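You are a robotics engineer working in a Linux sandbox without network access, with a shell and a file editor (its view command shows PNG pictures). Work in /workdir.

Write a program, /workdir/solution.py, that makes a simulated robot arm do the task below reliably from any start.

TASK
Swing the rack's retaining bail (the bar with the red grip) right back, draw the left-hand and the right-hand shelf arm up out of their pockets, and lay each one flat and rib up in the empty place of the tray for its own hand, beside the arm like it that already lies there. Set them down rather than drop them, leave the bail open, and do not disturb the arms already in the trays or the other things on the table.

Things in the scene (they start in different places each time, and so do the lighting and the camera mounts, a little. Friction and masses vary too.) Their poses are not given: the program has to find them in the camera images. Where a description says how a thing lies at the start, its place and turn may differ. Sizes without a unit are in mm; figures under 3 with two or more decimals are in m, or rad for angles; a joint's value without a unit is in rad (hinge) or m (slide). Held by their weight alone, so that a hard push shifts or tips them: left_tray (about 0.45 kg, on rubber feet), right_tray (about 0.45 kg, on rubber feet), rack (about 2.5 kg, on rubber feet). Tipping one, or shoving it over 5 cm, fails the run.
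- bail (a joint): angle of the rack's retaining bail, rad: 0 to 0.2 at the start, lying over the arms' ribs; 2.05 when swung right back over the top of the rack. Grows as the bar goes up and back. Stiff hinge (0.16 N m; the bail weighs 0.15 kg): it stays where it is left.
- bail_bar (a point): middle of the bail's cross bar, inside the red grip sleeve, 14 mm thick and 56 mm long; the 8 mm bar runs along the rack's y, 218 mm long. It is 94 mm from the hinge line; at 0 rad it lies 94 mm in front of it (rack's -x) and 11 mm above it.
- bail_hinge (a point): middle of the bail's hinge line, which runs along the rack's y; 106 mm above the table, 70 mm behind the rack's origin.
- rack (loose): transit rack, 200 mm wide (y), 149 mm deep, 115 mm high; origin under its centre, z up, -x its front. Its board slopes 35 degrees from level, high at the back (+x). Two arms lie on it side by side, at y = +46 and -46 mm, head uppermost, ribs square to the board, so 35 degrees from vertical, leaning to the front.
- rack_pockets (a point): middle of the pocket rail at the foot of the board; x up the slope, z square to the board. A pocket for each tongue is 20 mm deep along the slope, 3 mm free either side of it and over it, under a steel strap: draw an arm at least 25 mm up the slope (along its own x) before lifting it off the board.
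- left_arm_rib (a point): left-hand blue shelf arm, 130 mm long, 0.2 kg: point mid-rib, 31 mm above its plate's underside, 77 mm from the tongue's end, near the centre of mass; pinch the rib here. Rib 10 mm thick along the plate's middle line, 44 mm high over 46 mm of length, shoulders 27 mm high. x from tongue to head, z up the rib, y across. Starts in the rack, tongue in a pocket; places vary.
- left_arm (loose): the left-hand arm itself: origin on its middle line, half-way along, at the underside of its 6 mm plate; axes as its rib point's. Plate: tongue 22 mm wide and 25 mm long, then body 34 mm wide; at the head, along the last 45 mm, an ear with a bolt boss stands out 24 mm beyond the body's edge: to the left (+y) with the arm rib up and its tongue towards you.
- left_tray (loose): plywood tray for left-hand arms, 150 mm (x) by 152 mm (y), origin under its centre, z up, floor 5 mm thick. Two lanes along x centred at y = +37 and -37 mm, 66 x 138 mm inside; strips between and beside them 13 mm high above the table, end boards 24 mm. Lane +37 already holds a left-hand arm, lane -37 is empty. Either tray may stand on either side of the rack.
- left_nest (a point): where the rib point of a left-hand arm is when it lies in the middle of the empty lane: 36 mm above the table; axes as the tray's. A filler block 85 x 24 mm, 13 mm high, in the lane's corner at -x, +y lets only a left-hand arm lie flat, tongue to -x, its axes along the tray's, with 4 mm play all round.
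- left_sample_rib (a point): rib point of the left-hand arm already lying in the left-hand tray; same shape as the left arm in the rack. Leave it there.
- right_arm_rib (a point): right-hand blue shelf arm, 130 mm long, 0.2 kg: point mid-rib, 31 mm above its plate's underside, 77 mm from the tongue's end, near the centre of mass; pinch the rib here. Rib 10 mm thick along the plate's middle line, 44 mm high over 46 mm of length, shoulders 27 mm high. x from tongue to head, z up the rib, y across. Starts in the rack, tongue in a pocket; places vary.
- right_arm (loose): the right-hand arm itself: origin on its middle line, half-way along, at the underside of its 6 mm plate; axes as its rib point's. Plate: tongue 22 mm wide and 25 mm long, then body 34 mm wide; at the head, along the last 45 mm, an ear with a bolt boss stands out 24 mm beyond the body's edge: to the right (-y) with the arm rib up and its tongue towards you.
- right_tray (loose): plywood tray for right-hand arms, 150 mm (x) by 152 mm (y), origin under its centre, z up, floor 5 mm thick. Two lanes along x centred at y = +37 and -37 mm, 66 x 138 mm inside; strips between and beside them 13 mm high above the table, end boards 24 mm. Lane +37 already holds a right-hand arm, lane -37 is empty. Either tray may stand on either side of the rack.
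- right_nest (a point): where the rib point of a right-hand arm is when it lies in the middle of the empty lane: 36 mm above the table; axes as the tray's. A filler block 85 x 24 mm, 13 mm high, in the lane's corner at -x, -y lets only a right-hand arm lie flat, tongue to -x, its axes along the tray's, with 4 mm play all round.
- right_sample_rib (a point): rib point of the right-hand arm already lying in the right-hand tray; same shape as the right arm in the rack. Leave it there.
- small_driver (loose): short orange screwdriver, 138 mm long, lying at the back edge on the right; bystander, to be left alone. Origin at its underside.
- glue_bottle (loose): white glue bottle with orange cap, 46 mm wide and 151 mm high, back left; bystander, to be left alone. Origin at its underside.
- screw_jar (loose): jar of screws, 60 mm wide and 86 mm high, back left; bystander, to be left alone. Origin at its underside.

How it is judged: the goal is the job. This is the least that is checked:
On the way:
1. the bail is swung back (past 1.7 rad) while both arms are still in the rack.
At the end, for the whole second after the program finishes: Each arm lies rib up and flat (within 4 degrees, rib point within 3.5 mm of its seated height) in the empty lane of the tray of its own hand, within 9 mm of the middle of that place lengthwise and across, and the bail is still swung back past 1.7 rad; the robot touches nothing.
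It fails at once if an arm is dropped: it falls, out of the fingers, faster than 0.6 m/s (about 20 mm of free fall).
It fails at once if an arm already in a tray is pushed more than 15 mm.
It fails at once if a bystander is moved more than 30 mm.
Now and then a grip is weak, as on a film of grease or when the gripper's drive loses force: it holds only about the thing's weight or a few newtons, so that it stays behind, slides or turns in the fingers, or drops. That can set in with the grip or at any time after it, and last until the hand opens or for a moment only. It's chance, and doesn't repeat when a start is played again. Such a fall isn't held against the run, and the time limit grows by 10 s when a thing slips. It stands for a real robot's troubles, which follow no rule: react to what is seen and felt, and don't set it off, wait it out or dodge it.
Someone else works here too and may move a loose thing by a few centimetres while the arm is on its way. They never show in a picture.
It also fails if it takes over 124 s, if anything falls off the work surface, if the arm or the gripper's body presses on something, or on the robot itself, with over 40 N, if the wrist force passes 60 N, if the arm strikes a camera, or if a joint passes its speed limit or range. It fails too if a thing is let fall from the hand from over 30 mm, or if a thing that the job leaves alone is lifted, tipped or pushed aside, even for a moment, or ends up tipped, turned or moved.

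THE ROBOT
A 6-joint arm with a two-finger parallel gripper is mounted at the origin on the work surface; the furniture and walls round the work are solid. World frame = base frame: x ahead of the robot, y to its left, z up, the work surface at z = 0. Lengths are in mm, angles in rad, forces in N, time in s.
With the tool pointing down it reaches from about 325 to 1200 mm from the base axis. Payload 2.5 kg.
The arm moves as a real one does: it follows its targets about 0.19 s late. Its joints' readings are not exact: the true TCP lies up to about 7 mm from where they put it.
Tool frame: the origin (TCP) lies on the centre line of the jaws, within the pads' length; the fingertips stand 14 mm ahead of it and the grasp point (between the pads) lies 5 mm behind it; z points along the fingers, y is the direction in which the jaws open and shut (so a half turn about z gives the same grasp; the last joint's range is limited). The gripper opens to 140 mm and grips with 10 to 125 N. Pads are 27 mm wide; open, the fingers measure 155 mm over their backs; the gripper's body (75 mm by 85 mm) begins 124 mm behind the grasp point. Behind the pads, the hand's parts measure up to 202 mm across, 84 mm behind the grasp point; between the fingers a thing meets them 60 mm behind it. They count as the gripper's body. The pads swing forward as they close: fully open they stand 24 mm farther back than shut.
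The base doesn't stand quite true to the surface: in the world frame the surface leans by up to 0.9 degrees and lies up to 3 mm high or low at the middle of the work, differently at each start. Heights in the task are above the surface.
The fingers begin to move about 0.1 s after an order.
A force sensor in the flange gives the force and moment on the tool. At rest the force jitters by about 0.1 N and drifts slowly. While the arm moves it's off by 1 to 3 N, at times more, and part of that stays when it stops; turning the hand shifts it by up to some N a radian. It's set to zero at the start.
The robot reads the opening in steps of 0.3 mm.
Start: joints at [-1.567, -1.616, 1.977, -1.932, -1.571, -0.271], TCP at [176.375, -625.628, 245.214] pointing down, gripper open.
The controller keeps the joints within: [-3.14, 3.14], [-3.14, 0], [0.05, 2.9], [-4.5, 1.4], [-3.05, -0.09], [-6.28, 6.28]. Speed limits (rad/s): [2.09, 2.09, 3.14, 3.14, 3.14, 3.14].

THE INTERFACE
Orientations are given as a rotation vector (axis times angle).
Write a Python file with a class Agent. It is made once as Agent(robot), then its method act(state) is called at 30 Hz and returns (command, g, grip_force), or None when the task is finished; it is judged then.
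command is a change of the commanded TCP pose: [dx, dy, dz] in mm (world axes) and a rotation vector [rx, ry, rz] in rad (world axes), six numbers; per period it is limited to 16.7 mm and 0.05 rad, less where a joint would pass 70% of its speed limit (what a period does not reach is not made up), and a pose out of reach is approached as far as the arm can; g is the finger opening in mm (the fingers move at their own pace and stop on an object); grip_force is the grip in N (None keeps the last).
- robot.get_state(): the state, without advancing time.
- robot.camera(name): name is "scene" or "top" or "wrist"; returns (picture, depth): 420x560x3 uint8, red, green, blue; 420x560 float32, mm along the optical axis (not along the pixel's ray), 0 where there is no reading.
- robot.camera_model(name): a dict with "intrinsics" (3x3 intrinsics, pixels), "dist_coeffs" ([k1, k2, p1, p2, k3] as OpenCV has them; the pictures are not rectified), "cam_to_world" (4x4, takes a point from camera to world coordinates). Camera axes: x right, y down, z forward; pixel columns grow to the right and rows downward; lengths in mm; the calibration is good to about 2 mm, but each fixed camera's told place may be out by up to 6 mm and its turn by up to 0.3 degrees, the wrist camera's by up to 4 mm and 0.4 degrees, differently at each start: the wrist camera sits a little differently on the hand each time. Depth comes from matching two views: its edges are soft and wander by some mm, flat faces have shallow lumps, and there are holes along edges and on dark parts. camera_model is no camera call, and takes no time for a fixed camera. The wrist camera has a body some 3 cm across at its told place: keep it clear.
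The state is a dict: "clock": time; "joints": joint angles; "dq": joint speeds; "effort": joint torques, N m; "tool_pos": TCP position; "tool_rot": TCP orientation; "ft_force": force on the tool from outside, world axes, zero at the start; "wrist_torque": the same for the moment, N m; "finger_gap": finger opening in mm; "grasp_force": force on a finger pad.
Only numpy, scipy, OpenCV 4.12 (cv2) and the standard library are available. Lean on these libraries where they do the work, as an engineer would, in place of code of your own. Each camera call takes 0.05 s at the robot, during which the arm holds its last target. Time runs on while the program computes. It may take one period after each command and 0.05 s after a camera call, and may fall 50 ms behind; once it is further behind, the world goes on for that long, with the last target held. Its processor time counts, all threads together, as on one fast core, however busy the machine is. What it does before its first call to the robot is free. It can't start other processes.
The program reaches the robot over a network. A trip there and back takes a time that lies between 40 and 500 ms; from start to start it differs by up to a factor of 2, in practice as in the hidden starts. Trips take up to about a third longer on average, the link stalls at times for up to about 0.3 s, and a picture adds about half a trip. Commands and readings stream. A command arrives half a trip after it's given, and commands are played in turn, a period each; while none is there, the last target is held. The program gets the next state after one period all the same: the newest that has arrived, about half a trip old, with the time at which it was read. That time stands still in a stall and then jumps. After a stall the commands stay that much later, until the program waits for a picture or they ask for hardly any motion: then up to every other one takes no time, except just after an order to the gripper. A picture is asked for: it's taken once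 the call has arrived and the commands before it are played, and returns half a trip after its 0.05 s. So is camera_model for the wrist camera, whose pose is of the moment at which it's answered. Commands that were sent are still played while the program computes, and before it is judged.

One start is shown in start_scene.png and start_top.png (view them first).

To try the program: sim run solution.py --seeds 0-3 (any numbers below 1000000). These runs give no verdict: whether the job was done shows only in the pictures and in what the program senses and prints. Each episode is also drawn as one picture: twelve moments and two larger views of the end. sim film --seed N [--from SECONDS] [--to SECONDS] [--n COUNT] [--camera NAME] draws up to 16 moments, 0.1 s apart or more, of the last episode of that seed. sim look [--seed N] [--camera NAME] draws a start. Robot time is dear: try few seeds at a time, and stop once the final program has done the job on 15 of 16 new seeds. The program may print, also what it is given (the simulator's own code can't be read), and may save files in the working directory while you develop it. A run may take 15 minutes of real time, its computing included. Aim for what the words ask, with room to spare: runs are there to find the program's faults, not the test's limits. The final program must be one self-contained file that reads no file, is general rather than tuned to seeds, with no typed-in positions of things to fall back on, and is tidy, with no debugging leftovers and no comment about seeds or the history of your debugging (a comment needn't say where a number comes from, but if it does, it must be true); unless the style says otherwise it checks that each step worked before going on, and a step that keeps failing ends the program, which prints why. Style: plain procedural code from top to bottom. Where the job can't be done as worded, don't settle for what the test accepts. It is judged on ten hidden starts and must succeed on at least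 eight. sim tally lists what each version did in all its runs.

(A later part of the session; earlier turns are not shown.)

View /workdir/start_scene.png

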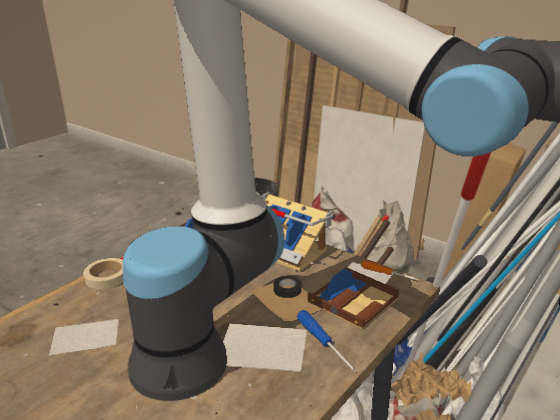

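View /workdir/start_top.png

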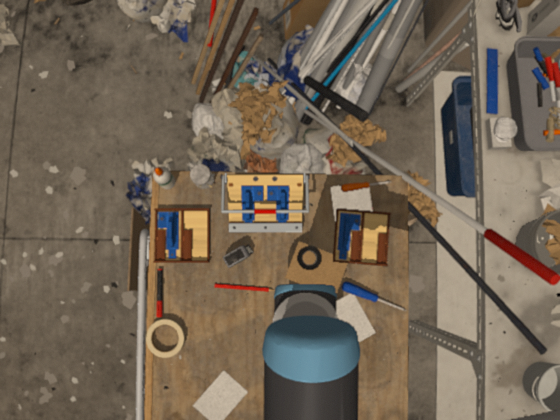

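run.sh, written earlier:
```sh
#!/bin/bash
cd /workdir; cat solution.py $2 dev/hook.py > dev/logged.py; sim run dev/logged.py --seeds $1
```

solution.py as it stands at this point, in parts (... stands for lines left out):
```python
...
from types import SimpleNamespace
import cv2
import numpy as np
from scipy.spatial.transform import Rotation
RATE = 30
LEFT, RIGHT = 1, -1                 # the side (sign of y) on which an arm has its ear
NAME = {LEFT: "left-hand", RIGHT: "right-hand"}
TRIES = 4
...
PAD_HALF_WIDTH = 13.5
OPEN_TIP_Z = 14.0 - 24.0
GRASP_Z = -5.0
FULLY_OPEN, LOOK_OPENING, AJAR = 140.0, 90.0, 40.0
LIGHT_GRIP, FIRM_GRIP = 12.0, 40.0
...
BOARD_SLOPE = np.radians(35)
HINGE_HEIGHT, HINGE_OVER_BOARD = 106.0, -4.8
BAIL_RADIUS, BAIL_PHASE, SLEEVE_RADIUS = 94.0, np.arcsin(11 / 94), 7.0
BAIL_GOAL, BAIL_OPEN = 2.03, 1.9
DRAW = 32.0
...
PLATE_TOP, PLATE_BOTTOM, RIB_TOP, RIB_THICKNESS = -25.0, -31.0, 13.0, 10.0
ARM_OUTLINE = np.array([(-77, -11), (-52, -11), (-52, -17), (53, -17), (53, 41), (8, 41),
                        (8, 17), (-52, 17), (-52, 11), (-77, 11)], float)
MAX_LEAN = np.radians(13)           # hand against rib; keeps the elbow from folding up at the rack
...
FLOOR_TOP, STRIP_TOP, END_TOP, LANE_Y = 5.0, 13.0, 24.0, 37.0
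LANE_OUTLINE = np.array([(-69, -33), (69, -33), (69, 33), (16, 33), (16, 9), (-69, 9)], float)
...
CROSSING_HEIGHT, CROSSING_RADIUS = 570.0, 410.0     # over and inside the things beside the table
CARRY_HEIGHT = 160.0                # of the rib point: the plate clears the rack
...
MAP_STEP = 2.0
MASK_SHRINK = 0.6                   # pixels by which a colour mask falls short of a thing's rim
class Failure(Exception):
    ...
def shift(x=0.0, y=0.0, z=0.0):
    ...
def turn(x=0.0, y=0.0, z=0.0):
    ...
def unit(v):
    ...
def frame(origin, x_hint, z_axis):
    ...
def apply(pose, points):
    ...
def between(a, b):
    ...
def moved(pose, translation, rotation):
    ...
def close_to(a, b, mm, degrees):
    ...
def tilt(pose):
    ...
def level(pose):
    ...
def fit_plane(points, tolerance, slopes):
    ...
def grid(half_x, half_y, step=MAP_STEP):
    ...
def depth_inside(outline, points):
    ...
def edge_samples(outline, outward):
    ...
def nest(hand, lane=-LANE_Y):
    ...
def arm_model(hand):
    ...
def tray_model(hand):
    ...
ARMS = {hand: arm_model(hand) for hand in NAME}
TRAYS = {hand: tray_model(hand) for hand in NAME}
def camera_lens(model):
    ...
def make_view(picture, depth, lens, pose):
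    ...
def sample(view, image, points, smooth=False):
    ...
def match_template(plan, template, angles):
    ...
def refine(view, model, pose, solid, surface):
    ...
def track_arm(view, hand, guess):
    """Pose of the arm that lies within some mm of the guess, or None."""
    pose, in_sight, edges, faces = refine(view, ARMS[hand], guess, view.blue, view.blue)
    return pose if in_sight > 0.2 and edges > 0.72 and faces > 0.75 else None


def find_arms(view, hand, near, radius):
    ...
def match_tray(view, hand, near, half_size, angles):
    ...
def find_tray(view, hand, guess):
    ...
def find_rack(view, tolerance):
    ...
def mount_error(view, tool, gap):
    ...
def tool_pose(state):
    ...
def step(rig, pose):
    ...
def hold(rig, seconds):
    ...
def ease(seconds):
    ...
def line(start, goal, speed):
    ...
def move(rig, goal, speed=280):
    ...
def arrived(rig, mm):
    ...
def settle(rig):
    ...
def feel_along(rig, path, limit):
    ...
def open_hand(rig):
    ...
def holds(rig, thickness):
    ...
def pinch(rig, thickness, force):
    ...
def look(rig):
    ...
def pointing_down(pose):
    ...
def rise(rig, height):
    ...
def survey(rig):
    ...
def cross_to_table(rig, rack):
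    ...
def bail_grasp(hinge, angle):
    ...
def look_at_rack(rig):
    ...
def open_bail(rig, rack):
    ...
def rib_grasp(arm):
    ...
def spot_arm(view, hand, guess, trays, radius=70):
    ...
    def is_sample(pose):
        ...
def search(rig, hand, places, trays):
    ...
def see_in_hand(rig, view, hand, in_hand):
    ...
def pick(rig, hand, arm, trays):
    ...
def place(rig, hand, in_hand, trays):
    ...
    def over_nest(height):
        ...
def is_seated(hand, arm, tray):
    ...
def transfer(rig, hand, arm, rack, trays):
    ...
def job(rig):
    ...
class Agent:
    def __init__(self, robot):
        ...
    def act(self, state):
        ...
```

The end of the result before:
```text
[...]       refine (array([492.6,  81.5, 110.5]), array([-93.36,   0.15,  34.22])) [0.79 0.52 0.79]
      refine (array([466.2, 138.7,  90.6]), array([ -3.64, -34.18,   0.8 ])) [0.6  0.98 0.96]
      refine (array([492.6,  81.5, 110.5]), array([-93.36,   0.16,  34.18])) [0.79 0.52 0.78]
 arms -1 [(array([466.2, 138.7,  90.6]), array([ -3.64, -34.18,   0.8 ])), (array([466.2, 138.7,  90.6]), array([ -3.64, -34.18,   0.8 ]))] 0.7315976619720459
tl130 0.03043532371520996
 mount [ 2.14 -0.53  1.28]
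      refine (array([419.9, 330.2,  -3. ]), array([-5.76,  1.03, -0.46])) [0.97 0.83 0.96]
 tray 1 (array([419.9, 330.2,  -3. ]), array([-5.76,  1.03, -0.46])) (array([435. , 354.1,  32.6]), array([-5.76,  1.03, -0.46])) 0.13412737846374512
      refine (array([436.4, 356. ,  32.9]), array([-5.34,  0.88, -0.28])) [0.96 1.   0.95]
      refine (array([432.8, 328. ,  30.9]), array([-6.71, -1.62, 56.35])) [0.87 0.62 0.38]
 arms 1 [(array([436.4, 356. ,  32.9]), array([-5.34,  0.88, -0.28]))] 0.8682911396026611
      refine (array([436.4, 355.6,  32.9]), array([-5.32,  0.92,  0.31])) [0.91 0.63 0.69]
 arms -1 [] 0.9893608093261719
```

```bash
cd /workdir; sed -i 's/edges > 0.72 and faces > 0.75/edges > 0.78 and faces > 0.75/' solution.py; dev/run.sh 4; cat $(ls -d dev/runs/* | tail -1)/log.txt
```

```text
seed 4: ran (111.44 s, 2.31 s of it while the program computed)
  peaks (forces smoothed over 0.04 s; joint_speed as a share of its limit): {'wrist_N': 43.34, 'joint_speed': 0.41}
  printed:
    /workdir/dev/runs/17992154172_1357
    the bail stands at only 0.90 rad; trying again
    the bail stands at only 1.10 rad; trying again
    the left-hand arm is not in its lane yet; taking it again
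    the left-hand arm lies in its lane
    the right-hand arm lies in its lane
    done
seed 4 drawn, picture: /workdir/pics/film_3_4.png
1 run
  0.00 VIEW 1 <176.4 -625.6 245.2 | -74.3 0.0 180.0> dq 0.0010
  0.00     find_rack <539.5 87.6 106.4 | -3.1 0.7 -0.2> 0.04 89.76
  0.00     match_tray <414.8 332.8 0.4 | -3.1 0.0 0.0>
  0.00     match_tray <404.1 -189.4 0.4 | -3.1 0.0 0.0>
  8.69 VIEW 2 <447.9 92.9 192.1 | -93.1 -0.2 179.3> dq 0.0023
  8.69     mount_error [ 2.25 -0.51  0.89]
  8.69 VIEW 3 <447.9 92.9 192.1 | -93.1 -0.2 179.3> dq 0.0023
  8.69     find_rack <543.1 88.1 103.2 | -3.4 0.8 -0.0> 0.19 93.50
 10.19 VIEW 4 <455.1 93.3 203.0 | -93.4 -0.0 179.2> dq 0.0007
 10.19     find_rack <543.1 88.1 103.2 | -3.3 0.9 -0.0> 0.19 93.52
 13.03 feel_along -> False peakF [ 1.1 -0.7  1.1] gap 40.0 gf 0.0 q3 2.40 z 123.32
 13.89 pinch -> True peakF [ 2.8  0.6 -2.4] gap 13.2 gf 14.9 q3 2.40 z 123.09
 16.57 feel_along -> True peakF [-13.8   3.3  16.1] gap 13.2 gf 14.9 q3 2.40 z 186.09
 17.18 open_hand -> None peakF [-3.   1.7 22.8] gap 37.4 gf 0.0 q3 2.28 z 174.60
 21.48 VIEW 5 <500.4 90.7 253.9 | -3.3 0.9 180.0> dq 0.0010
 21.48     find_rack <542.4 88.2 103.3 | -3.2 1.0 -0.1> 0.90 93.78
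 25.13 VIEW 6 <495.4 91.0 253.9 | -93.2 -0.1 179.0> dq 0.0015
 25.13     find_rack <542.8 88.4 103.3 | -3.0 0.8 -0.0> 0.90 93.19
 27.94 feel_along -> False peakF [-0.8  1.3  0.5] gap 40.0 gf 0.0 q3 2.28 z 174.07
 28.80 pinch -> True peakF [ 2.7 -0.1 -1.3] gap 13.2 gf 14.6 q3 2.28 z 173.86
 30.39 feel_along -> True peakF [-12.9   0.7  16.8] gap 13.2 gf 15.3 q3 2.28 z 185.93
 30.99 open_hand -> None peakF [7.5 0.9 5.6] gap 38.7 gf 0.0 q3 2.26 z 180.50
 35.40 VIEW 7 <500.1 90.7 253.9 | -3.0 0.8 180.0> dq 0.0015
 35.40     find_rack <542.5 88.5 103.2 | -3.3 1.0 -0.1> 1.10 93.98
 39.20 VIEW 8 <512.7 90.4 261.9 | -93.3 -0.1 179.0> dq 0.0013
 39.20     find_rack <542.8 87.8 103.3 | -3.2 0.9 -0.0> 1.10 93.11
 42.05 feel_along -> False peakF [ 0.4  1.1 -0.9] gap 40.0 gf 0.0 q3 2.25 z 182.28
 42.97 pinch -> True peakF [-0.2  0.2  3.5] gap 13.2 gf 14.3 q3 2.25 z 182.03
 46.04 feel_along -> False peakF [-5.4  1.4  7.9] gap 13.2 gf 14.6 q3 2.25 z 171.46
 46.64 open_hand -> None peakF [ 2.  -0.2 -3.6] gap 39.8 gf 0.0 q3 2.14 z 171.34
 51.08 VIEW 9 <500.1 90.3 254.0 | -3.2 0.9 180.0> dq 0.0018
 51.08     find_rack <542.2 87.5 103.2 | -3.1 1.0 -0.1> 2.03 94.61
 51.08 open_bail -> <542.2 87.5 103.2 | -3.1 1.0 -0.1> 2.03 94.61 ns peakF [-11.4   6.5  40.7] gap 139.9 gf 0.0 q3 2.40 z 253.95
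 51.08     refine <456.9 46.5 90.3 | -3.4 -33.8 0.5> 0.88 0.91 0.95
 51.08     refine <463.0 137.8 91.1 | -3.5 -34.2 1.2> 0.74 0.96 0.97
 53.44 VIEW 10 <433.8 47.4 151.0 | -3.3 -20.8 -179.6> dq 0.0030
 53.44     refine <459.0 46.6 90.9 | -3.4 -33.8 0.3> 0.88 0.98 0.97
 56.46 feel_along -> False peakF [ 0.2 -0.8  1. ] gap 40.0 gf 0.0 q3 2.70 z 86.31
 57.39 pinch -> True peakF [-10.    0.1  11.1] gap 8.7 gf 40.7 q3 2.70 z 86.38
 59.39 feel_along -> False peakF [ 7.  -1.3 -7.3] gap 9.5 gf 11.4 q3 2.70 z 104.51
 60.37 VIEW 11 <486.7 45.0 104.6 | -3.3 -20.7 -179.8> dq 0.0012
 60.37     refine <481.5 45.6 106.8 | -4.7 -32.8 1.0> 0.50 0.38 0.40
 60.37     refine <491.5 100.2 111.2 | 86.6 0.0 -34.0> 0.58 0.57 0.76
 60.37     refine <491.5 100.2 111.2 | 86.6 0.0 -33.9> 0.58 0.57 0.76
 60.37     refine <509.4 103.1 121.1 | 78.7 -2.9 -25.6> 0.84 0.17 0.36
 60.37     see_in_hand None
 61.71 open_hand -> None peakF [ 1.2 -0.8  0.7] gap 38.7 gf 0.0 q3 2.64 z 104.70
 62.25 pick -> None peakF [-11.   -0.2  12.1] gap 40.0 gf 0.0 q3 2.70 z 105.53
 63.60 VIEW 12 <465.6 46.0 160.8 | -3.3 -20.8 -179.8> dq 0.0027
 63.60     refine <458.9 46.7 90.9 | -3.2 -34.2 -0.1> 0.87 1.00 0.97
 63.60 is_seated False <47.7 -234.2 54.5 | -0.0 -34.2 -0.1>
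 65.28 VIEW 13 <435.5 48.1 151.5 | -3.2 -21.2 179.9> dq 0.0014
 65.28     refine <458.9 46.6 90.9 | -3.1 -34.0 -0.0> 0.86 0.99 0.95
 68.07 feel_along -> False peakF [-0.8 -0.1 -1.1] gap 40.0 gf 0.0 q3 2.70 z 86.43
 68.97 pinch -> True peakF [-7.6  1.5  8.3] gap 8.7 gf 40.7 q3 2.70 z 86.33
 71.18 feel_along -> False peakF [-12.2  -1.    4.8] gap 8.7 gf 39.5 q3 2.70 z 104.52
 72.12 VIEW 14 <486.5 45.1 104.5 | -3.1 -20.9 -180.0> dq 0.0020
 72.12     refine <485.4 45.2 109.7 | -3.3 -33.7 0.2> 0.40 1.00 0.96
 72.12     see_in_hand <0.8 -0.0 -5.2 | 0.2 12.8 -179.9>
 73.05 pick -> <0.8 -0.0 -5.2 | 0.2 12.8 -179.9> peakF [-18.7   0.1  12.1] gap 8.7 gf 39.4 q3 2.70 z 117.90
 76.59 VIEW 15 <422.0 283.2 93.3 | -3.0 12.8 179.9> dq 0.0012
 76.59     refine <423.1 283.5 98.2 | -2.9 -0.2 -0.1> 0.34 0.71 0.97
 76.59     refine <423.1 283.5 98.2 | -2.9 -0.2 -0.1> 0.34 0.71 0.97
 76.59     refine <460.4 306.8 110.5 | 20.4 43.2 -28.9> 0.00 0.00 0.00
 76.59     refine <423.9 250.7 94.4 | -3.2 3.1 65.5> 0.43 0.29 0.50
 76.59     see_in_hand None
 76.59     match_tray <418.5 328.6 0.4 | -5.1 0.0 0.0>
 76.59     refine <417.5 329.9 -1.7 | -5.6 1.0 -0.4> 0.54 0.92 0.94
 78.93 VIEW 16 <423.7 280.4 55.5 | -5.5 13.8 179.5> dq 0.0018
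 78.93     refine <425.0 280.5 60.4 | -5.6 1.1 -0.5> 0.53 1.00 0.97
 78.93     see_in_hand <0.1 -0.2 -5.1 | 0.2 12.7 -179.9>
 78.93     match_tray <419.3 327.8 -1.7 | -5.6 0.0 0.0>
 78.93     refine <417.7 329.5 -1.5 | -5.6 1.1 -0.2> 0.50 0.91 0.93
 81.91 feel_along -> False peakF [-0.6  1.4  0.5] gap 8.7 gf 39.4 q3 2.30 z 31.74
 83.16 feel_along -> True peakF [-5.  -2.6 16.4] gap 8.7 gf 41.1 q3 2.31 z 29.88
 83.80 open_hand -> None peakF [-7.1 -2.6 24.4] gap 39.2 gf 0.0 q3 2.31 z 29.85
 84.53 place -> True peakF [-12.8  -6.2  43.3] gap 40.0 gf 0.0 q3 2.51 z 38.47
 85.78 VIEW 17 <424.3 279.6 100.0 | -5.4 13.8 179.7> dq 0.0008
 85.78     refine <426.9 279.6 34.7 | -5.1 0.9 -0.1> 0.83 1.00 0.96
 85.78     match_tray <419.7 329.3 -1.5 | -5.6 0.0 0.0>
 85.78     refine <417.5 330.0 -1.6 | -5.6 1.1 -0.4> 0.83 0.86 0.95
 85.78 is_seated True <1.6 -0.5 0.2 | 0.5 -0.2 0.3>
 88.88 VIEW 18 <439.5 137.9 151.7 | -3.2 -21.2 -178.9> dq 0.0015
 88.88     refine <463.9 137.8 90.6 | -3.3 -33.9 0.4> 0.84 1.00 0.97
 91.67 feel_along -> False peakF [-0.7 -0.7  0.9] gap 40.0 gf 0.0 q3 2.66 z 86.18
 92.57 pinch -> True peakF [-8.8  1.9 10.4] gap 8.7 gf 40.7 q3 2.66 z 86.05
 94.82 feel_along -> False peakF [-12.9  -0.    4.8] gap 8.7 gf 39.7 q3 2.66 z 104.20
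 95.78 VIEW 19 <491.5 136.2 104.2 | -3.2 -20.8 -179.7> dq 0.0019
 95.78     refine <490.3 136.1 109.3 | -2.9 -33.6 0.3> 0.42 1.00 0.98
 95.78     see_in_hand <0.7 0.2 -5.2 | -0.3 12.8 -180.0>
 96.67 pick -> <0.7 0.2 -5.2 | -0.3 12.8 -180.0> peakF [-20.5   1.7  13.3] gap 8.7 gf 39.6 q3 2.66 z 118.43
101.04 VIEW 20 <412.8 -214.6 93.3 | -3.5 12.8 179.9> dq 0.0019
101.04     refine <413.6 -214.7 98.3 | -3.4 -0.1 0.2> 0.36 0.86 0.98
101.04     see_in_hand <-0.3 0.1 -5.0 | -0.0 12.9 -179.7>
101.04     match_tray <409.9 -193.7 0.4 | -1.1 0.0 0.0>
101.04     refine <408.6 -192.8 0.1 | -0.9 0.8 0.3> 0.47 0.97 0.98
102.83 VIEW 21 <420.1 -218.2 56.8 | -0.9 13.7 180.0> dq 0.0011
102.83     refine <421.1 -218.2 61.7 | -0.6 0.8 0.0> 0.56 1.00 0.98
102.83     see_in_hand <-0.3 0.0 -5.0 | -0.3 12.9 180.0>
102.83     match_tray <410.6 -194.9 0.1 | -0.9 0.0 0.0>
102.83     refine <408.5 -193.1 0.2 | -0.9 0.9 0.3> 0.44 0.98 0.98
105.84 feel_along -> False peakF [0.6 0.7 1.2] gap 8.7 gf 39.6 q3 2.36 z 33.14
107.11 feel_along -> True peakF [-2.2  3.8 12.8] gap 8.7 gf 40.9 q3 2.36 z 31.23
107.74 open_hand -> None peakF [-6.3  5.7 25.7] gap 37.4 gf 0.0 q3 2.36 z 31.20
108.45 place -> True peakF [-8.1 11.2 39.8] gap 40.0 gf 0.0 q3 2.46 z 40.55
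109.87 VIEW 22 <419.7 -218.3 101.4 | -1.2 13.7 -179.8> dq 0.0023
109.87     refine <422.3 -218.8 36.1 | -0.8 0.9 0.3> 0.84 1.00 0.96
109.87     match_tray <410.5 -195.1 0.2 | -0.9 0.0 0.0>
109.87     refine <408.4 -192.8 0.2 | -1.0 1.0 0.3> 0.83 0.94 0.98
109.87 is_seated True <1.7 -0.6 0.2 | 0.2 -0.0 -0.0>
```

View /workdir/pics/film_3_4.png

```bash
cd /workdir; cat > dev/st.py <<'E'
import sys,glob,pickle,numpy as np
from scipy.spatial.transform import Rotation as Rot
np.set_printoptions(precision=1,suppress=True,linewidth=170,floatmode='fixed')
def load(d):
    f=open(d+'/states.pkl','rb'); L=[]
    try:
        while 1: L.append(pickle.load(f))
    except Exception: return L
if __name__=='__main__':
    d=sorted(glob.glob('/workdir/dev/runs/*'))[int(sys.argv[1])]; L=load(d)
    k=int(sys.argv[2])
    for a,b in zip(sys.argv[3::2],sys.argv[4::2]):
        for s,T,o,g in [l for l in L if float(a)<=l[0]['clock']<=float(b)][::k]:
            print('%.2f'%s['clock'],s['tool_pos'],T[:3,3],'F',s['ft_force'],'M',(s['wrist_torque']*10),'gap %.1f gf %.1f'%(s['finger_gap'],s['grasp_force']),o,g)
        print()
E
python3 dev/st.py -1 3 13 17.4 56.4 60 ; python3 dev/st.py -1 2 81.8 84.6; python3 dev/st.py -1 3 68 73
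```

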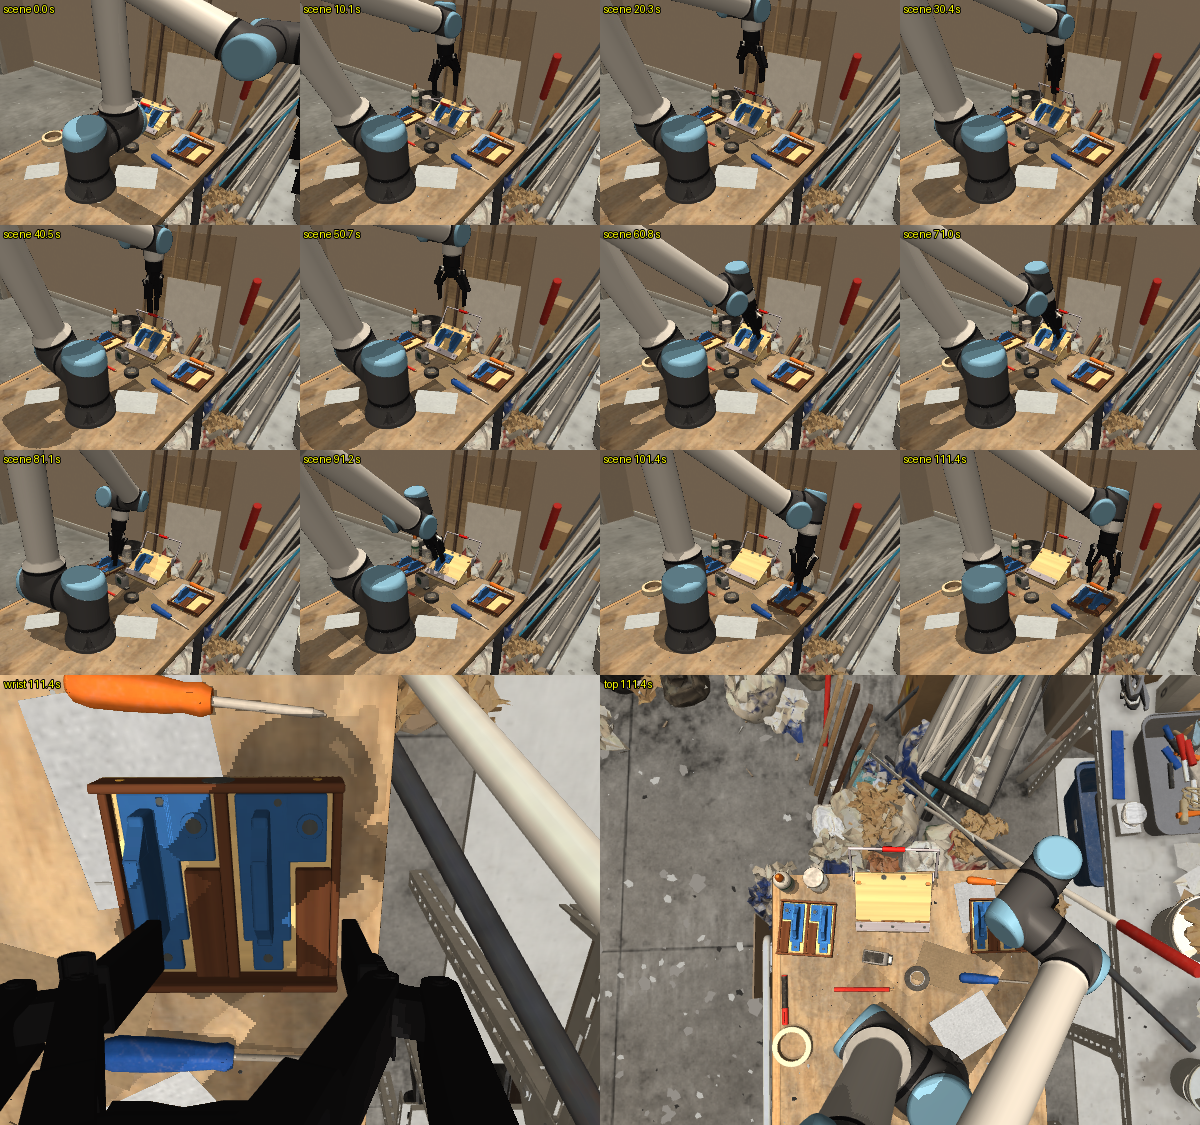

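```text
13.00 [454.0  93.3 123.4] [454.0  93.3 123.1] F [-0.0  1.1  0.5] M [ 0.2 -0.1 -0.0] gap 40.0 gf 0.0 40.0 12.0
13.10 [454.0  93.3 123.2] [454.0  93.3 123.1] F [-0.2  1.2  0.1] M [ 0.3 -0.1  0.0] gap 40.0 gf 0.0 0.0 12.0
13.20 [454.0  93.3 123.1] [454.0  93.3 123.1] F [0.0 1.2 0.5] M [ 0.3 -0.1 -0.1] gap 40.0 gf 0.0 0.0 12.0
13.30 [454.0  93.3 123.1] [454.0  93.3 123.1] F [-0.2  1.2  0.6] M [ 0.3 -0.1 -0.1] gap 40.0 gf 0.0 0.0 12.0
13.37 [454.0  93.3 123.1] [454.0  93.3 123.1] F [-0.3  1.4  0.4] M [ 0.2 -0.2 -0.1] gap 40.0 gf 0.0 0.0 12.0
13.47 [454.0  93.3 123.1] [454.0  93.3 123.1] F [0.1 1.2 0.6] M [ 0.3 -0.1 -0.1] gap 40.0 gf 0.0 0.0 12.0
13.49 [454.0  93.3 123.1] [454.0  93.3 123.1] F [-0.1  1.3  0.4] M [ 0.3 -0.1 -0.1] gap 40.0 gf 0.0 0.0 12.0
13.59 [454.0  93.3 123.1] [454.0  93.3 123.1] F [-0.3  1.5  0.6] M [ 0.3 -0.1 -0.1] gap 17.8 gf 0.0 0.0 12.0
13.72 [454.1  93.3 123.1] [454.0  93.3 123.1] F [ 1.7  1.3 -1.1] M [ 0.2 -6.7 -0.5] gap 13.2 gf 14.9 0.0 12.0
13.89 [454.1  93.3 123.1] [454.0  93.3 123.1] F [ 2.0  1.4 -1.1] M [ 0.3 -6.5 -0.5] gap 13.2 gf 14.9 0.0 12.0
13.99 [454.1  93.3 123.1] [454.2  93.3 123.6] F [ 1.9  1.6 -1.3] M [ 0.2 -6.7 -0.5] gap 13.2 gf 14.9 0.0 12.0
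14.07 [454.1  93.3 123.1] [454.5  93.3 124.6] F [ 2.0  1.1 -1.3] M [ 0.2 -6.6 -0.5] gap 13.2 gf 14.9 0.0 12.0
14.15 [454.1  93.3 123.1] [455.1  93.3 126.2] F [ 1.8  1.3 -1.2] M [ 0.2 -6.6 -0.5] gap 13.2 gf 14.9 0.0 12.0
14.30 [454.1  93.3 123.1] [455.9  93.2 128.3] F [ 1.9  1.3 -1.4] M [ 0.1 -6.7 -0.5] gap 13.2 gf 14.9 0.0 12.0
14.37 [454.1  93.3 123.1] [457.0  93.2 130.9] F [ 2.1  1.1 -1.3] M [ 0.1 -6.9 -0.5] gap 13.2 gf 14.9 0.0 12.0
14.47 [454.1  93.3 123.2] [458.4  93.1 134.0] F [ 2.9  1.0 -3.6] M [ -0.4 -10.3  -0.6] gap 13.2 gf 14.7 0.0 12.0
14.58 [454.2  93.4 123.8] [460.2  93.0 137.4] F [ 3.0  1.4 -3.8] M [ 0.2 -9.5 -0.4] gap 13.2 gf 14.7 0.0 12.0
14.67 [454.5  93.4 124.6] [462.3  92.9 141.3] F [ 3.1  1.9 -5.1] M [ 1.0 -8.9 -0.5] gap 13.2 gf 14.6 0.0 12.0
14.77 [454.9  93.3 126.0] [464.9  92.7 145.4] F [ 3.4  0.9 -6.8] M [ 1.1 -8.6 -0.5] gap 13.2 gf 14.5 0.0 12.0
14.90 [456.0  93.3 128.8] [468.0  92.5 149.7] F [ 2.5  1.5 -7.1] M [ 1.2 -5.4 -0.6] gap 13.2 gf 14.5 0.0 12.0
15.00 [457.1  93.2 131.4] [471.5  92.3 154.1] F [ 0.8  0.9 -6.2] M [ 1.2 -1.1 -0.6] gap 13.2 gf 14.4 0.0 12.0
15.11 [458.6  93.1 134.7] [475.5  92.1 158.5] F [-1.5  1.4 -5.6] M [ 1.5  5.7 -0.5] gap 13.2 gf 14.4 0.0 12.0
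15.21 [460.3  93.1 138.2] [480.0  91.8 162.9] F [-3.2  1.6 -3.8] M [ 2.0 14.2 -0.6] gap 13.2 gf 14.5 0.0 12.0
15.27 [461.5  93.0 140.4] [485.1  91.5 167.2] F [-5.8  1.5 -2.3] M [ 2.3 20.4 -0.6] gap 13.2 gf 14.6 0.0 12.0
15.37 [463.9  92.9 144.3] [490.6  91.2 171.2] F [-9.0  1.2  0.9] M [ 2.9 33.6 -0.7] gap 13.2 gf 14.7 0.0 12.0
15.47 [466.8  92.7 148.7] [496.5  90.9 174.9] F [-13.5   2.4   3.2] M [ 3.3 45.7 -0.7] gap 13.2 gf 14.9 0.0 12.0
15.55 [469.3  92.6 151.8] [502.8  90.5 178.1] F [-12.9   1.6   3.8] M [ 3.9 44.6 -0.7] gap 13.2 gf 14.9 0.0 12.0
15.65 [473.0  92.4 156.1] [509.4  90.1 181.0] F [-12.9   2.7   4.8] M [ 4.8 44.8 -0.7] gap 13.2 gf 14.9 0.0 12.0
15.76 [477.7  92.1 160.8] [516.2  89.7 183.3] F [-12.5   2.9   5.6] M [ 5.9 44.5 -0.8] gap 13.2 gf 14.8 0.0 12.0
15.82 [480.9  91.9 163.6] [523.1  89.3 185.1] F [-13.4   2.9   5.9] M [ 6.4 44.6 -0.7] gap 13.2 gf 14.8 0.0 12.0
15.89 [484.3  91.7 166.5] [530.1  88.9 186.3] F [-12.5   2.3   7.2] M [ 7.2 44.1 -0.8] gap 13.2 gf 14.8 0.0 12.0
16.07 [494.9  91.1 173.8] [534.2  88.7 186.7] F [-13.4   2.9   9.4] M [ 9.3 43.7 -0.7] gap 13.2 gf 14.7 0.0 12.0
16.21 [503.3  90.7 178.3] [527.2  89.1 184.4] F [-13.8   4.7  11.3] M [10.9 43.2 -0.8] gap 13.2 gf 14.7 0.0 12.0
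16.31 [509.9  90.3 181.1] [514.8  89.9 180.3] F [-11.6   3.9  12.0] M [12.0 41.5 -0.9] gap 13.2 gf 14.7 0.0 12.0
16.41 [515.9  89.9 183.3] [502.4  90.7 176.2] F [-12.0   5.1  13.7] M [12.6 40.9 -0.9] gap 13.2 gf 14.7 0.0 12.0
16.50 [521.9  89.6 185.0] [495.4  91.1 173.9] F [-10.5   4.8  13.4] M [12.4 37.5 -0.9] gap 13.2 gf 14.6 0.0 12.0
16.61 [529.0  89.1 186.5] [494.9  91.1 173.8] F [-7.2  3.7 17.2] M [13.9 32.3 -0.6] gap 13.2 gf 15.1 40.0 12.0
16.70 [530.9  89.0 186.9] [494.9  91.1 173.8] F [-7.6  5.5 24.4] M [16.0 30.7 -0.6] gap 13.2 gf 15.7 40.0 12.0
16.79 [527.5  89.1 186.2] [494.9  91.1 173.8] F [-10.3   5.4  40.0] M [15.3 37.5 -0.8] gap 13.2 gf 17.0 40.0 12.0
16.88 [519.9  89.6 183.9] [494.9  91.1 173.8] F [-11.7   5.4  34.5] M [12.2 40.5 -0.9] gap 13.2 gf 16.7 40.0 12.0
16.98 [508.8  90.2 179.9] [494.9  91.1 173.8] F [-13.6   2.4  28.6] M [ 6.8 46.9 -0.9] gap 13.2 gf 16.5 40.0 12.0
17.10 [499.5  90.8 176.1] [494.9  91.1 173.8] F [-6.2  0.9  6.0] M [ 0.7 24.0 -0.4] gap 19.1 gf 3.9 40.0 12.0
17.21 [496.2  91.1 174.3] [494.9  91.1 175.8] F [-0.1  0.8  0.3] M [ 0.1  0.1 -0.0] gap 39.8 gf 0.0 40.0 12.0
17.29 [495.4  91.1 174.0] [494.9  91.1 185.7] F [-0.0  0.8  0.4] M [ 0.1 -0.1 -0.0] gap 40.0 gf 0.0 40.0 12.0
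17.38 [495.1  91.1 173.8] [494.9  91.1 201.0] F [0.1 1.2 0.4] M [ 0.2 -0.2 -0.1] gap 40.0 gf 0.0 40.0 12.0

56.46 [460.7  46.5  86.3] [460.7  46.5  86.2] F [ 3.3 -0.9  0.2] M [-0.1  7.6  0.1] gap 40.0 gf 0.0 0.0 40.0
56.56 [460.7  46.5  86.3] [460.7  46.5  86.2] F [ 3.0 -1.0  0.2] M [-0.1  7.6  0.1] gap 40.0 gf 0.0 0.0 40.0
56.63 [460.7  46.5  86.3] [460.7  46.5  86.2] F [ 3.0 -1.3  0.0] M [-0.0  7.6  0.2] gap 40.0 gf 0.0 0.0 40.0
56.80 [460.7  46.5  86.3] [460.7  46.5  86.2] F [ 2.9 -1.1  0.2] M [-0.1  7.6  0.2] gap 40.0 gf 0.0 0.0 40.0
56.90 [460.7  46.5  86.3] [460.7  46.5  86.2] F [ 3.0 -1.2  0.5] M [-0.1  7.6  0.2] gap 40.0 gf 0.0 0.0 40.0
57.00 [460.7  46.5  86.3] [460.7  46.5  86.2] F [ 3.2 -1.3  0.1] M [-0.1  7.6  0.2] gap 23.9 gf 0.0 0.0 40.0
57.10 [460.8  46.5  86.4] [460.7  46.5  86.2] F [-4.3  0.2  7.8] M [ 3.2 21.2  0.0] gap 8.7 gf 40.8 0.0 40.0
57.12 [460.8  46.5  86.4] [460.7  46.5  86.2] F [-4.0  0.2  8.0] M [ 2.7 20.3 -0.1] gap 8.7 gf 40.8 0.0 40.0
57.22 [460.8  46.5  86.4] [460.7  46.5  86.2] F [-3.6 -0.1  7.3] M [ 2.3 19.3 -0.2] gap 8.7 gf 40.7 0.0 40.0
57.39 [460.8  46.5  86.4] [460.8  46.5  86.3] F [-3.2 -0.0  7.5] M [ 2.3 19.2 -0.3] gap 8.7 gf 40.7 0.0 40.0
57.47 [460.8  46.5  86.4] [461.4  46.5  86.7] F [-3.2 -0.1  7.0] M [ 2.3 19.2 -0.2] gap 8.7 gf 40.7 0.0 40.0
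57.57 [460.8  46.5  86.4] [462.9  46.4  87.8] F [ 0.8 -0.7  2.9] M [ 0.1 11.1 -0.3] gap 8.7 gf 40.1 0.0 40.0
57.59 [460.8  46.5  86.4] [464.9  46.3  89.2] F [ 0.7 -0.8  3.0] M [ 0.1 11.1 -0.2] gap 8.7 gf 40.1 0.0 40.0
57.68 [460.8  46.5  86.3] [467.6  46.1  91.1] F [ 3.6 -0.9  0.0] M [-1.3  6.2 -0.2] gap 9.5 gf 12.2 0.0 40.0
57.89 [460.8  46.5  86.3] [470.6  45.9  93.2] F [ 2.4 -1.3  0.3] M [-1.2  9.0 -0.2] gap 9.5 gf 11.8 0.0 40.0
57.99 [461.1  46.5  86.4] [473.8  45.7  95.5] F [ 2.4 -1.7 -0.4] M [-1.9 11.1 -0.7] gap 9.5 gf 11.7 0.0 40.0
58.07 [461.7  46.5  86.9] [477.0  45.6  97.7] F [ 1.7 -1.2 -0.4] M [-1.8 11.1 -0.7] gap 9.5 gf 11.7 0.0 40.0
58.17 [463.2  46.4  87.9] [480.0  45.4  99.9] F [ 1.5 -1.5 -1.0] M [-1.5 11.1 -0.5] gap 9.5 gf 11.7 0.0 40.0
58.23 [464.3  46.3  88.7] [482.6  45.2 101.7] F [ 1.5 -1.5 -0.9] M [-1.2 11.1 -0.4] gap 9.5 gf 11.7 0.0 40.0
58.39 [468.5  46.1  91.7] [484.7  45.1 103.2] F [ 2.2 -1.5 -1.2] M [ 0.1 10.6  0.1] gap 9.5 gf 11.5 0.0 40.0
58.48 [470.6  46.0  93.2] [486.1  45.0 104.2] F [ 1.9 -1.1 -0.8] M [ 0.3 10.7  0.2] gap 9.5 gf 11.2 0.0 40.0
58.55 [472.5  45.8  94.6] [486.8  45.0 104.7] F [ 2.3 -0.4 -0.0] M [ 1.1 10.0  0.5] gap 9.5 gf 10.9 0.0 40.0
58.63 [474.3  45.7  95.8] [486.8  45.0 104.7] F [ 2.0 -0.7 -0.5] M [ 0.4 10.6  0.2] gap 9.5 gf 10.7 0.0 40.0
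58.73 [476.8  45.6  97.6] [486.8  45.0 104.7] F [ 2.7 -0.4 -0.1] M [ 1.3 10.1  0.5] gap 9.5 gf 10.3 0.0 40.0
58.87 [480.4  45.4 100.1] [486.8  45.0 104.7] F [ 1.9 -0.1 -0.4] M [1.7 9.9 0.6] gap 9.5 gf 9.7 0.0 40.0
58.96 [482.6  45.3 101.7] [486.8  45.0 104.7] F [ 2.1 -0.7 -0.6] M [ 1.7 10.5  0.6] gap 9.5 gf 11.4 0.0 40.0
59.09 [485.0  45.1 103.4] [486.8  45.0 104.7] F [ 2.3 -0.3 -0.8] M [ 1.6 10.5  0.6] gap 9.5 gf 11.4 0.0 40.0
59.19 [486.0  45.1 104.1] [486.8  45.0 104.7] F [ 1.9  0.1 -0.6] M [ 1.8 10.5  0.6] gap 9.5 gf 11.4 0.0 40.0
59.30 [486.5  45.0 104.4] [486.8  45.0 104.7] F [ 2.2 -0.1 -0.3] M [ 1.6 10.6  0.6] gap 9.5 gf 11.4 0.0 40.0
59.39 [486.6  45.0 104.5] [486.8  45.0 104.7] F [ 2.0 -0.1 -0.2] M [ 1.6 10.8  0.7] gap 9.5 gf 11.4 0.0 40.0
59.49 [486.7  45.0 104.6] [486.8  45.0 104.7] F [1.8 0.1 0.4] M [ 2.2 11.0  0.8] gap 9.5 gf 11.4 0.0 40.0
59.58 [486.7  45.1 104.6] [486.8  45.0 104.7] F [ 2.0 -0.1  0.1] M [ 2.6 10.9  0.9] gap 9.5 gf 11.4 0.0 40.0
59.69 [486.7  45.1 104.6] [486.8  45.0 104.7] F [1.9 0.2 0.5] M [ 2.6 11.0  0.9] gap 9.5 gf 11.4 0.0 40.0
59.79 [486.7  45.0 104.6] [486.8  45.0 104.7] F [2.0 0.3 0.5] M [ 2.6 11.0  0.9] gap 9.5 gf 11.4 0.0 40.0

81.81 [424.2 279.6  32.2] [424.3 279.6  31.5] F [ 4.0 -1.0 -1.8] M [-1.1 -8.0  0.4] gap 8.7 gf 39.4 0.0 12.0
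81.88 [424.2 279.6  31.9] [424.3 279.6  31.5] F [ 3.9 -1.0 -2.3] M [-1.1 -8.0  0.4] gap 8.7 gf 39.4 0.0 12.0
81.95 [424.2 279.6  31.6] [424.3 279.6  31.4] F [ 3.8 -0.9 -1.9] M [-1.0 -8.0  0.4] gap 8.7 gf 39.4 0.0 12.0
82.02 [424.2 279.6  31.5] [424.3 279.6  31.2] F [ 3.9 -0.8 -1.9] M [-1.0 -8.0  0.4] gap 8.7 gf 39.4 0.0 12.0
82.07 [424.2 279.6  31.5] [424.3 279.6  31.0] F [ 3.9 -0.8 -1.8] M [-1.0 -7.9  0.4] gap 8.7 gf 39.4 0.0 12.0
82.10 [424.2 279.6  31.5] [424.3 279.6  30.8] F [ 3.4 -0.9 -1.6] M [-1.0 -7.9  0.4] gap 8.7 gf 39.4 0.0 12.0
82.17 [424.2 279.6  31.4] [424.3 279.6  30.6] F [ 3.8 -0.9 -1.8] M [-1.0 -7.9  0.4] gap 8.7 gf 39.4 0.0 12.0
82.28 [424.2 279.6  31.4] [424.3 279.6  30.4] F [ 3.9 -0.9 -1.8] M [-1.0 -7.9  0.4] gap 8.7 gf 39.4 0.0 12.0
82.34 [424.2 279.6  31.4] [424.3 279.6  30.2] F [ 3.7 -1.2 -1.7] M [-1.0 -7.9  0.4] gap 8.7 gf 39.4 0.0 12.0
82.38 [424.2 279.6  31.4] [424.3 279.6  30.0] F [ 3.8 -1.2 -1.8] M [-1.0 -7.9  0.4] gap 8.7 gf 39.4 0.0 12.0
82.45 [424.2 279.6  31.4] [424.3 279.6  29.8] F [ 3.7 -0.9 -1.6] M [-1.0 -8.0  0.4] gap 8.7 gf 39.4 0.0 12.0
82.50 [424.2 279.6  31.3] [424.3 279.6  29.6] F [ 3.7 -0.8 -2.0] M [-1.0 -7.9  0.3] gap 8.7 gf 39.4 0.0 12.0
82.62 [424.2 279.6  31.0] [424.3 279.6  29.4] F [ 3.6 -0.9 -1.9] M [-1.0 -7.9  0.4] gap 8.7 gf 39.4 0.0 12.0
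82.68 [424.2 279.6  30.9] [424.3 279.6  29.2] F [ 3.7 -1.0 -2.0] M [-1.0 -8.0  0.4] gap 8.7 gf 39.4 0.0 12.0
82.75 [424.2 279.6  30.7] [424.3 279.6  29.0] F [ 4.1 -1.0 -2.1] M [-1.1 -8.0  0.4] gap 8.7 gf 39.4 0.0 12.0
82.80 [424.2 279.6  30.5] [424.3 279.6  28.8] F [ 3.7 -0.8 -2.1] M [-1.0 -8.0  0.4] gap 8.7 gf 39.4 0.0 12.0
82.84 [424.2 279.6  30.4] [424.3 279.6  28.6] F [ 3.7 -0.7 -2.0] M [-1.0 -8.0  0.4] gap 8.7 gf 39.4 0.0 12.0
82.91 [424.2 279.6  30.3] [424.3 279.6  28.4] F [ 4.0 -1.2 -0.7] M [-1.4 -7.3  0.5] gap 8.7 gf 39.5 0.0 12.0
83.00 [424.2 279.6  30.1] [424.3 279.6  28.2] F [ 3.8 -1.3  0.2] M [-1.8 -4.8  0.8] gap 8.7 gf 39.7 0.0 12.0
83.07 [424.3 279.6  30.0] [424.3 279.6  29.6] F [ 2.1 -2.0  5.8] M [-4.3  5.7  1.4] gap 8.7 gf 40.2 0.0 12.0
83.16 [424.3 279.6  29.9] [424.3 279.6  30.0] F [-1.3 -3.6 14.5] M [-8.4 23.5  2.8] gap 8.7 gf 41.1 40.0 12.0
83.22 [424.4 279.6  29.8] [424.3 279.6  30.0] F [-3.5 -4.6 20.7] M [-11.6  36.2   3.7] gap 8.7 gf 41.7 40.0 12.0
83.24 [424.4 279.6  29.8] [424.3 279.6  30.0] F [-4.2 -5.0 22.2] M [-12.2  39.3   4.0] gap 8.7 gf 41.8 40.0 12.0
83.28 [424.4 279.6  29.8] [424.3 279.6  30.0] F [-5.3 -5.3 25.0] M [-13.8  45.7   4.4] gap 8.7 gf 42.1 40.0 12.0
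83.34 [424.4 279.6  29.7] [424.3 279.6  30.0] F [-7.9 -6.6 31.3] M [-16.8  58.4   5.3] gap 8.7 gf 42.7 40.0 12.0
83.47 [424.7 279.7  29.6] [424.3 279.6  30.0] F [-8.5 -6.0 38.0] M [-15.5  66.5   5.7] gap 8.7 gf 43.3 40.0 12.0
83.53 [424.8 279.7  29.6] [424.3 279.6  30.0] F [-9.6 -6.5 41.9] M [-16.5  73.7   6.1] gap 8.7 gf 43.8 40.0 12.0
83.53 [424.8 279.7  29.6] [424.3 279.6  30.0] F [-9.6 -6.5 41.9] M [-16.5  73.7   6.1] gap 8.7 gf 43.8 40.0 12.0
83.58 [424.8 279.7  29.6] [424.3 279.6  30.0] F [-8.0 -5.4 36.4] M [-14.1  63.8   5.3] gap 8.7 gf 43.2 40.0 12.0
83.64 [424.7 279.7  29.8] [424.3 279.6  30.0] F [-2.1 -2.3 17.8] M [-5.9 29.0  2.6] gap 8.7 gf 41.4 40.0 12.0
83.80 [424.3 279.6  29.9] [424.3 279.6  30.4] F [ 3.7 -0.7 -0.3] M [-0.7 -6.5  0.4] gap 39.2 gf 0.0 40.0 12.0
83.83 [424.3 279.6  29.9] [424.3 279.6  33.2] F [ 3.6 -1.0 -0.4] M [-0.8 -6.6  0.4] gap 39.8 gf 0.0 40.0 12.0
83.88 [424.3 279.6  29.9] [424.3 279.6  38.6] F [ 3.5 -0.9 -0.4] M [-0.8 -6.6  0.3] gap 40.0 gf 0.0 40.0 12.0
83.94 [424.3 279.6  30.0] [424.3 279.6  46.1] F [ 3.5 -0.8 -0.6] M [-0.7 -6.6  0.3] gap 40.0 gf 0.0 40.0 12.0
84.08 [424.3 279.6  30.0] [424.3 279.6  55.2] F [ 3.8 -0.7 -0.4] M [-0.7 -6.6  0.4] gap 40.0 gf 0.0 40.0 12.0
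84.12 [424.3 279.6  30.0] [424.3 279.6  65.0] F [ 3.6 -0.7 -0.5] M [-0.8 -6.5  0.3] gap 40.0 gf 0.0 40.0 12.0
84.12 [424.3 279.6  30.0] [424.3 279.6  74.9] F [ 3.6 -0.7 -0.5] M [-0.8 -6.5  0.3] gap 40.0 gf 0.0 40.0 12.0
84.17 [424.3 279.6  30.0] [424.3 279.6  83.9] F [ 3.5 -0.7 -0.5] M [-0.7 -6.6  0.3] gap 40.0 gf 0.0 40.0 12.0
84.24 [424.3 279.6  30.0] [424.3 279.6  91.5] F [ 3.7 -0.7 -0.5] M [-0.7 -6.6  0.4] gap 40.0 gf 0.0 40.0 12.0
84.42 [424.1 279.5  32.0] [424.3 279.6  96.9] F [ 3.7 -0.8 -1.5] M [-0.8 -6.9  0.4] gap 40.0 gf 0.0 40.0 12.0
84.46 [424.1 279.5  33.9] [424.3 279.6  99.7] F [ 2.9 -0.7 -1.5] M [-0.8 -6.9  0.3] gap 40.0 gf 0.0 40.0 12.0
84.53 [424.1 279.5  38.5] [424.3 279.6 100.0] F [ 3.4 -0.3 -1.7] M [-0.8 -6.9  0.4] gap 40.0 gf 0.0 90.0 12.0
84.60 [424.1 279.5  45.9] [424.3 279.6 100.0] F [ 2.9 -0.9 -2.0] M [-0.6 -6.7  0.3] gap 40.0 gf 0.0 90.0 12.0

68.00 [460.4  46.5  86.7] [460.7  46.5  86.2] F [ 3.4 -0.9 -0.1] M [-0.0  7.6  0.2] gap 40.0 gf 0.0 40.0 40.0
68.10 [460.6  46.5  86.4] [460.7  46.5  86.2] F [ 3.0 -1.2  0.0] M [0.1 7.6 0.2] gap 40.0 gf 0.0 0.0 40.0
68.16 [460.6  46.5  86.3] [460.7  46.5  86.2] F [ 2.8 -0.9  0.4] M [-0.0  7.7  0.1] gap 40.0 gf 0.0 0.0 40.0
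68.26 [460.7  46.5  86.2] [460.7  46.5  86.2] F [ 2.9 -0.8  0.5] M [0.0 7.7 0.2] gap 40.0 gf 0.0 0.0 40.0
68.42 [460.7  46.5  86.2] [460.7  46.5  86.2] F [ 2.7 -1.2  0.7] M [-0.0  7.7  0.1] gap 40.0 gf 0.0 0.0 40.0
68.53 [460.7  46.5  86.2] [460.7  46.5  86.2] F [ 2.8 -1.1  0.3] M [0.0 7.7 0.1] gap 39.2 gf 0.0 0.0 40.0
68.58 [460.7  46.5  86.2] [460.7  46.5  86.2] F [ 2.8 -1.4  0.4] M [0.0 7.7 0.2] gap 26.0 gf 0.0 0.0 40.0
68.68 [460.8  46.4  86.3] [460.7  46.5  86.2] F [-4.6  0.3  8.4] M [ 3.3 22.0  0.2] gap 8.7 gf 40.8 0.0 40.0
68.79 [460.7  46.4  86.3] [460.7  46.5  86.2] F [-3.3 -0.1  7.6] M [ 2.3 19.1 -0.2] gap 8.7 gf 40.7 0.0 40.0
68.93 [460.7  46.4  86.3] [460.7  46.5  86.2] F [-3.5 -0.3  7.1] M [ 2.2 19.1 -0.2] gap 8.7 gf 40.7 0.0 40.0
69.03 [460.7  46.4  86.3] [461.1  46.5  86.5] F [-3.3 -0.1  7.1] M [ 2.3 19.0 -0.3] gap 8.7 gf 40.7 0.0 40.0
69.11 [460.7  46.4  86.3] [462.2  46.4  87.3] F [-3.3 -0.1  7.0] M [ 2.3 19.0 -0.3] gap 8.7 gf 40.7 0.0 40.0
69.22 [460.7  46.4  86.3] [464.1  46.3  88.6] F [-3.7 -0.2  7.3] M [ 2.3 19.0 -0.2] gap 8.7 gf 40.7 0.0 40.0
69.32 [460.7  46.4  86.3] [466.6  46.2  90.4] F [-3.4 -0.1  7.3] M [ 2.3 19.0 -0.2] gap 8.7 gf 40.7 0.0 40.0
69.41 [460.7  46.4  86.3] [469.5  46.0  92.5] F [-3.3 -0.4  7.4] M [ 2.2 19.2 -0.2] gap 8.7 gf 40.7 0.0 40.0
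69.49 [460.8  46.4  86.3] [472.6  45.8  94.7] F [-4.9 -0.2  7.6] M [ 1.8 23.6 -0.4] gap 8.7 gf 40.7 0.0 40.0
69.59 [460.9  46.4  86.4] [475.8  45.6  97.0] F [-13.1  -1.6  10.2] M [-0.7 45.1 -1.8] gap 8.7 gf 41.3 0.0 40.0
69.72 [462.1  46.4  87.2] [478.9  45.5  99.2] F [-13.7  -0.4  10.7] M [ 0.6 47.0 -0.3] gap 8.7 gf 41.4 0.0 40.0
69.83 [464.3  46.3  88.7] [481.7  45.3 101.2] F [-8.2 -0.4  6.9] M [ 0.7 34.1 -0.1] gap 8.7 gf 40.7 0.0 40.0
69.92 [466.6  46.2  90.4] [484.0  45.2 102.8] F [-3.5 -0.7  1.6] M [ 0.3 21.8 -0.1] gap 8.7 gf 40.1 0.0 40.0
70.02 [469.6  46.0  92.5] [485.6  45.1 104.0] F [ 2.0 -1.4 -1.3] M [ 0.1 11.4  0.1] gap 8.7 gf 39.5 0.0 40.0
70.12 [472.6  45.8  94.6] [486.6  45.1 104.6] F [ 2.9 -0.8 -1.9] M [ 0.0 10.1  0.1] gap 8.7 gf 39.4 0.0 40.0
70.22 [474.7  45.8  96.1] [486.7  45.0 104.7] F [ 2.3 -1.4 -2.0] M [ 0.1 10.6  0.2] gap 8.7 gf 39.5 0.0 40.0
70.32 [477.3  45.6  98.0] [486.7  45.0 104.7] F [ 3.6 -2.0 -2.0] M [ 0.1 10.3  0.2] gap 8.7 gf 39.5 0.0 40.0
70.42 [480.0  45.5  99.9] [486.7  45.0 104.7] F [ 3.0 -1.3 -2.0] M [ 0.1 10.3  0.1] gap 8.7 gf 39.5 0.0 40.0
70.42 [480.0  45.5  99.9] [486.7  45.0 104.7] F [ 3.0 -1.3 -2.0] M [ 0.1 10.3  0.1] gap 8.7 gf 39.5 0.0 40.0
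70.62 [484.4  45.2 103.0] [486.7  45.0 104.7] F [ 2.9 -1.7 -1.5] M [ 0.0 10.1  0.1] gap 8.7 gf 39.5 0.0 40.0
70.63 [484.6  45.2 103.2] [486.7  45.0 104.7] F [ 3.0 -1.5 -1.1] M [-0.0 10.0  0.2] gap 8.7 gf 39.5 0.0 40.0
70.72 [485.6  45.1 103.9] [486.7  45.0 104.7] F [ 2.9 -1.5 -1.5] M [ 0.0 10.1  0.1] gap 8.7 gf 39.5 0.0 40.0
70.90 [486.4  45.1 104.4] [486.7  45.0 104.7] F [ 2.8 -1.1 -1.7] M [ 0.0 10.2  0.2] gap 8.7 gf 39.5 0.0 40.0
71.03 [486.5  45.1 104.5] [486.7  45.0 104.7] F [ 3.2 -1.1 -1.8] M [ 0.1 10.2  0.2] gap 8.7 gf 39.5 0.0 40.0
71.12 [486.5  45.1 104.5] [486.7  45.0 104.7] F [ 3.4 -1.1 -1.9] M [ 0.0 10.2  0.2] gap 8.7 gf 39.5 0.0 40.0
71.22 [486.5  45.1 104.5] [486.7  45.0 104.7] F [ 3.0 -1.2 -1.9] M [ 0.0 10.3  0.2] gap 8.7 gf 39.5 0.0 40.0
71.27 [486.5  45.1 104.5] [486.7  45.0 104.7] F [ 3.1 -1.2 -1.9] M [ 0.0 10.2  0.2] gap 8.7 gf 39.5 0.0 40.0
71.42 [486.5  45.1 104.5] [486.7  45.0 104.7] F [ 3.0 -1.1 -1.7] M [ 0.0 10.3  0.2] gap 8.7 gf 39.5 0.0 40.0
71.52 [486.5  45.1 104.5] [486.7  45.0 104.7] F [ 3.1 -1.4 -2.3] M [-0.0 10.2  0.2] gap 8.7 gf 39.5 0.0 40.0
72.15 [486.5  45.1 104.5] [486.3  45.1 105.4] F [ 2.9 -1.1 -1.7] M [ 0.1 10.3  0.2] gap 8.7 gf 39.5 0.0 40.0
72.26 [486.5  45.1 104.5] [484.1  45.2 108.6] F [ 2.9 -1.3 -1.7] M [ 0.0 10.3  0.2] gap 8.7 gf 39.5 0.0 40.0
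72.36 [486.5  45.1 104.5] [480.4  45.4 114.2] F [ 2.9 -1.1 -1.5] M [ 0.0 10.2  0.2] gap 8.7 gf 39.5 0.0 40.0
72.41 [486.5  45.1 104.5] [475.4  45.7 121.6] F [ 2.9 -1.1 -2.0] M [ 0.0 10.3  0.2] gap 8.7 gf 39.5 0.0 40.0
72.51 [486.5  45.1 104.5] [469.9  46.0 129.9] F [ 3.0 -1.4 -1.8] M [ 0.0 10.2  0.2] gap 8.7 gf 39.5 0.0 40.0
72.62 [486.5  45.1 104.5] [464.3  46.3 138.2] F [ 3.1 -0.9 -1.8] M [-0.1 10.3  0.2] gap 8.7 gf 39.5 0.0 40.0
72.62 [486.5  45.1 104.5] [459.4  46.5 145.6] F [ 3.1 -0.9 -1.8] M [-0.1 10.3  0.2] gap 8.7 gf 39.5 0.0 40.0
72.83 [484.2  45.3 106.9] [455.6  46.8 151.2] F [ 1.8  0.2 -2.1] M [ 0.0 10.2  0.2] gap 8.7 gf 39.4 0.0 40.0
72.95 [480.7  45.4 112.4] [453.4  46.9 154.4] F [ 4.5 -2.0 -1.8] M [0.3 7.9 0.3] gap 8.7 gf 39.4 0.0 40.0
```

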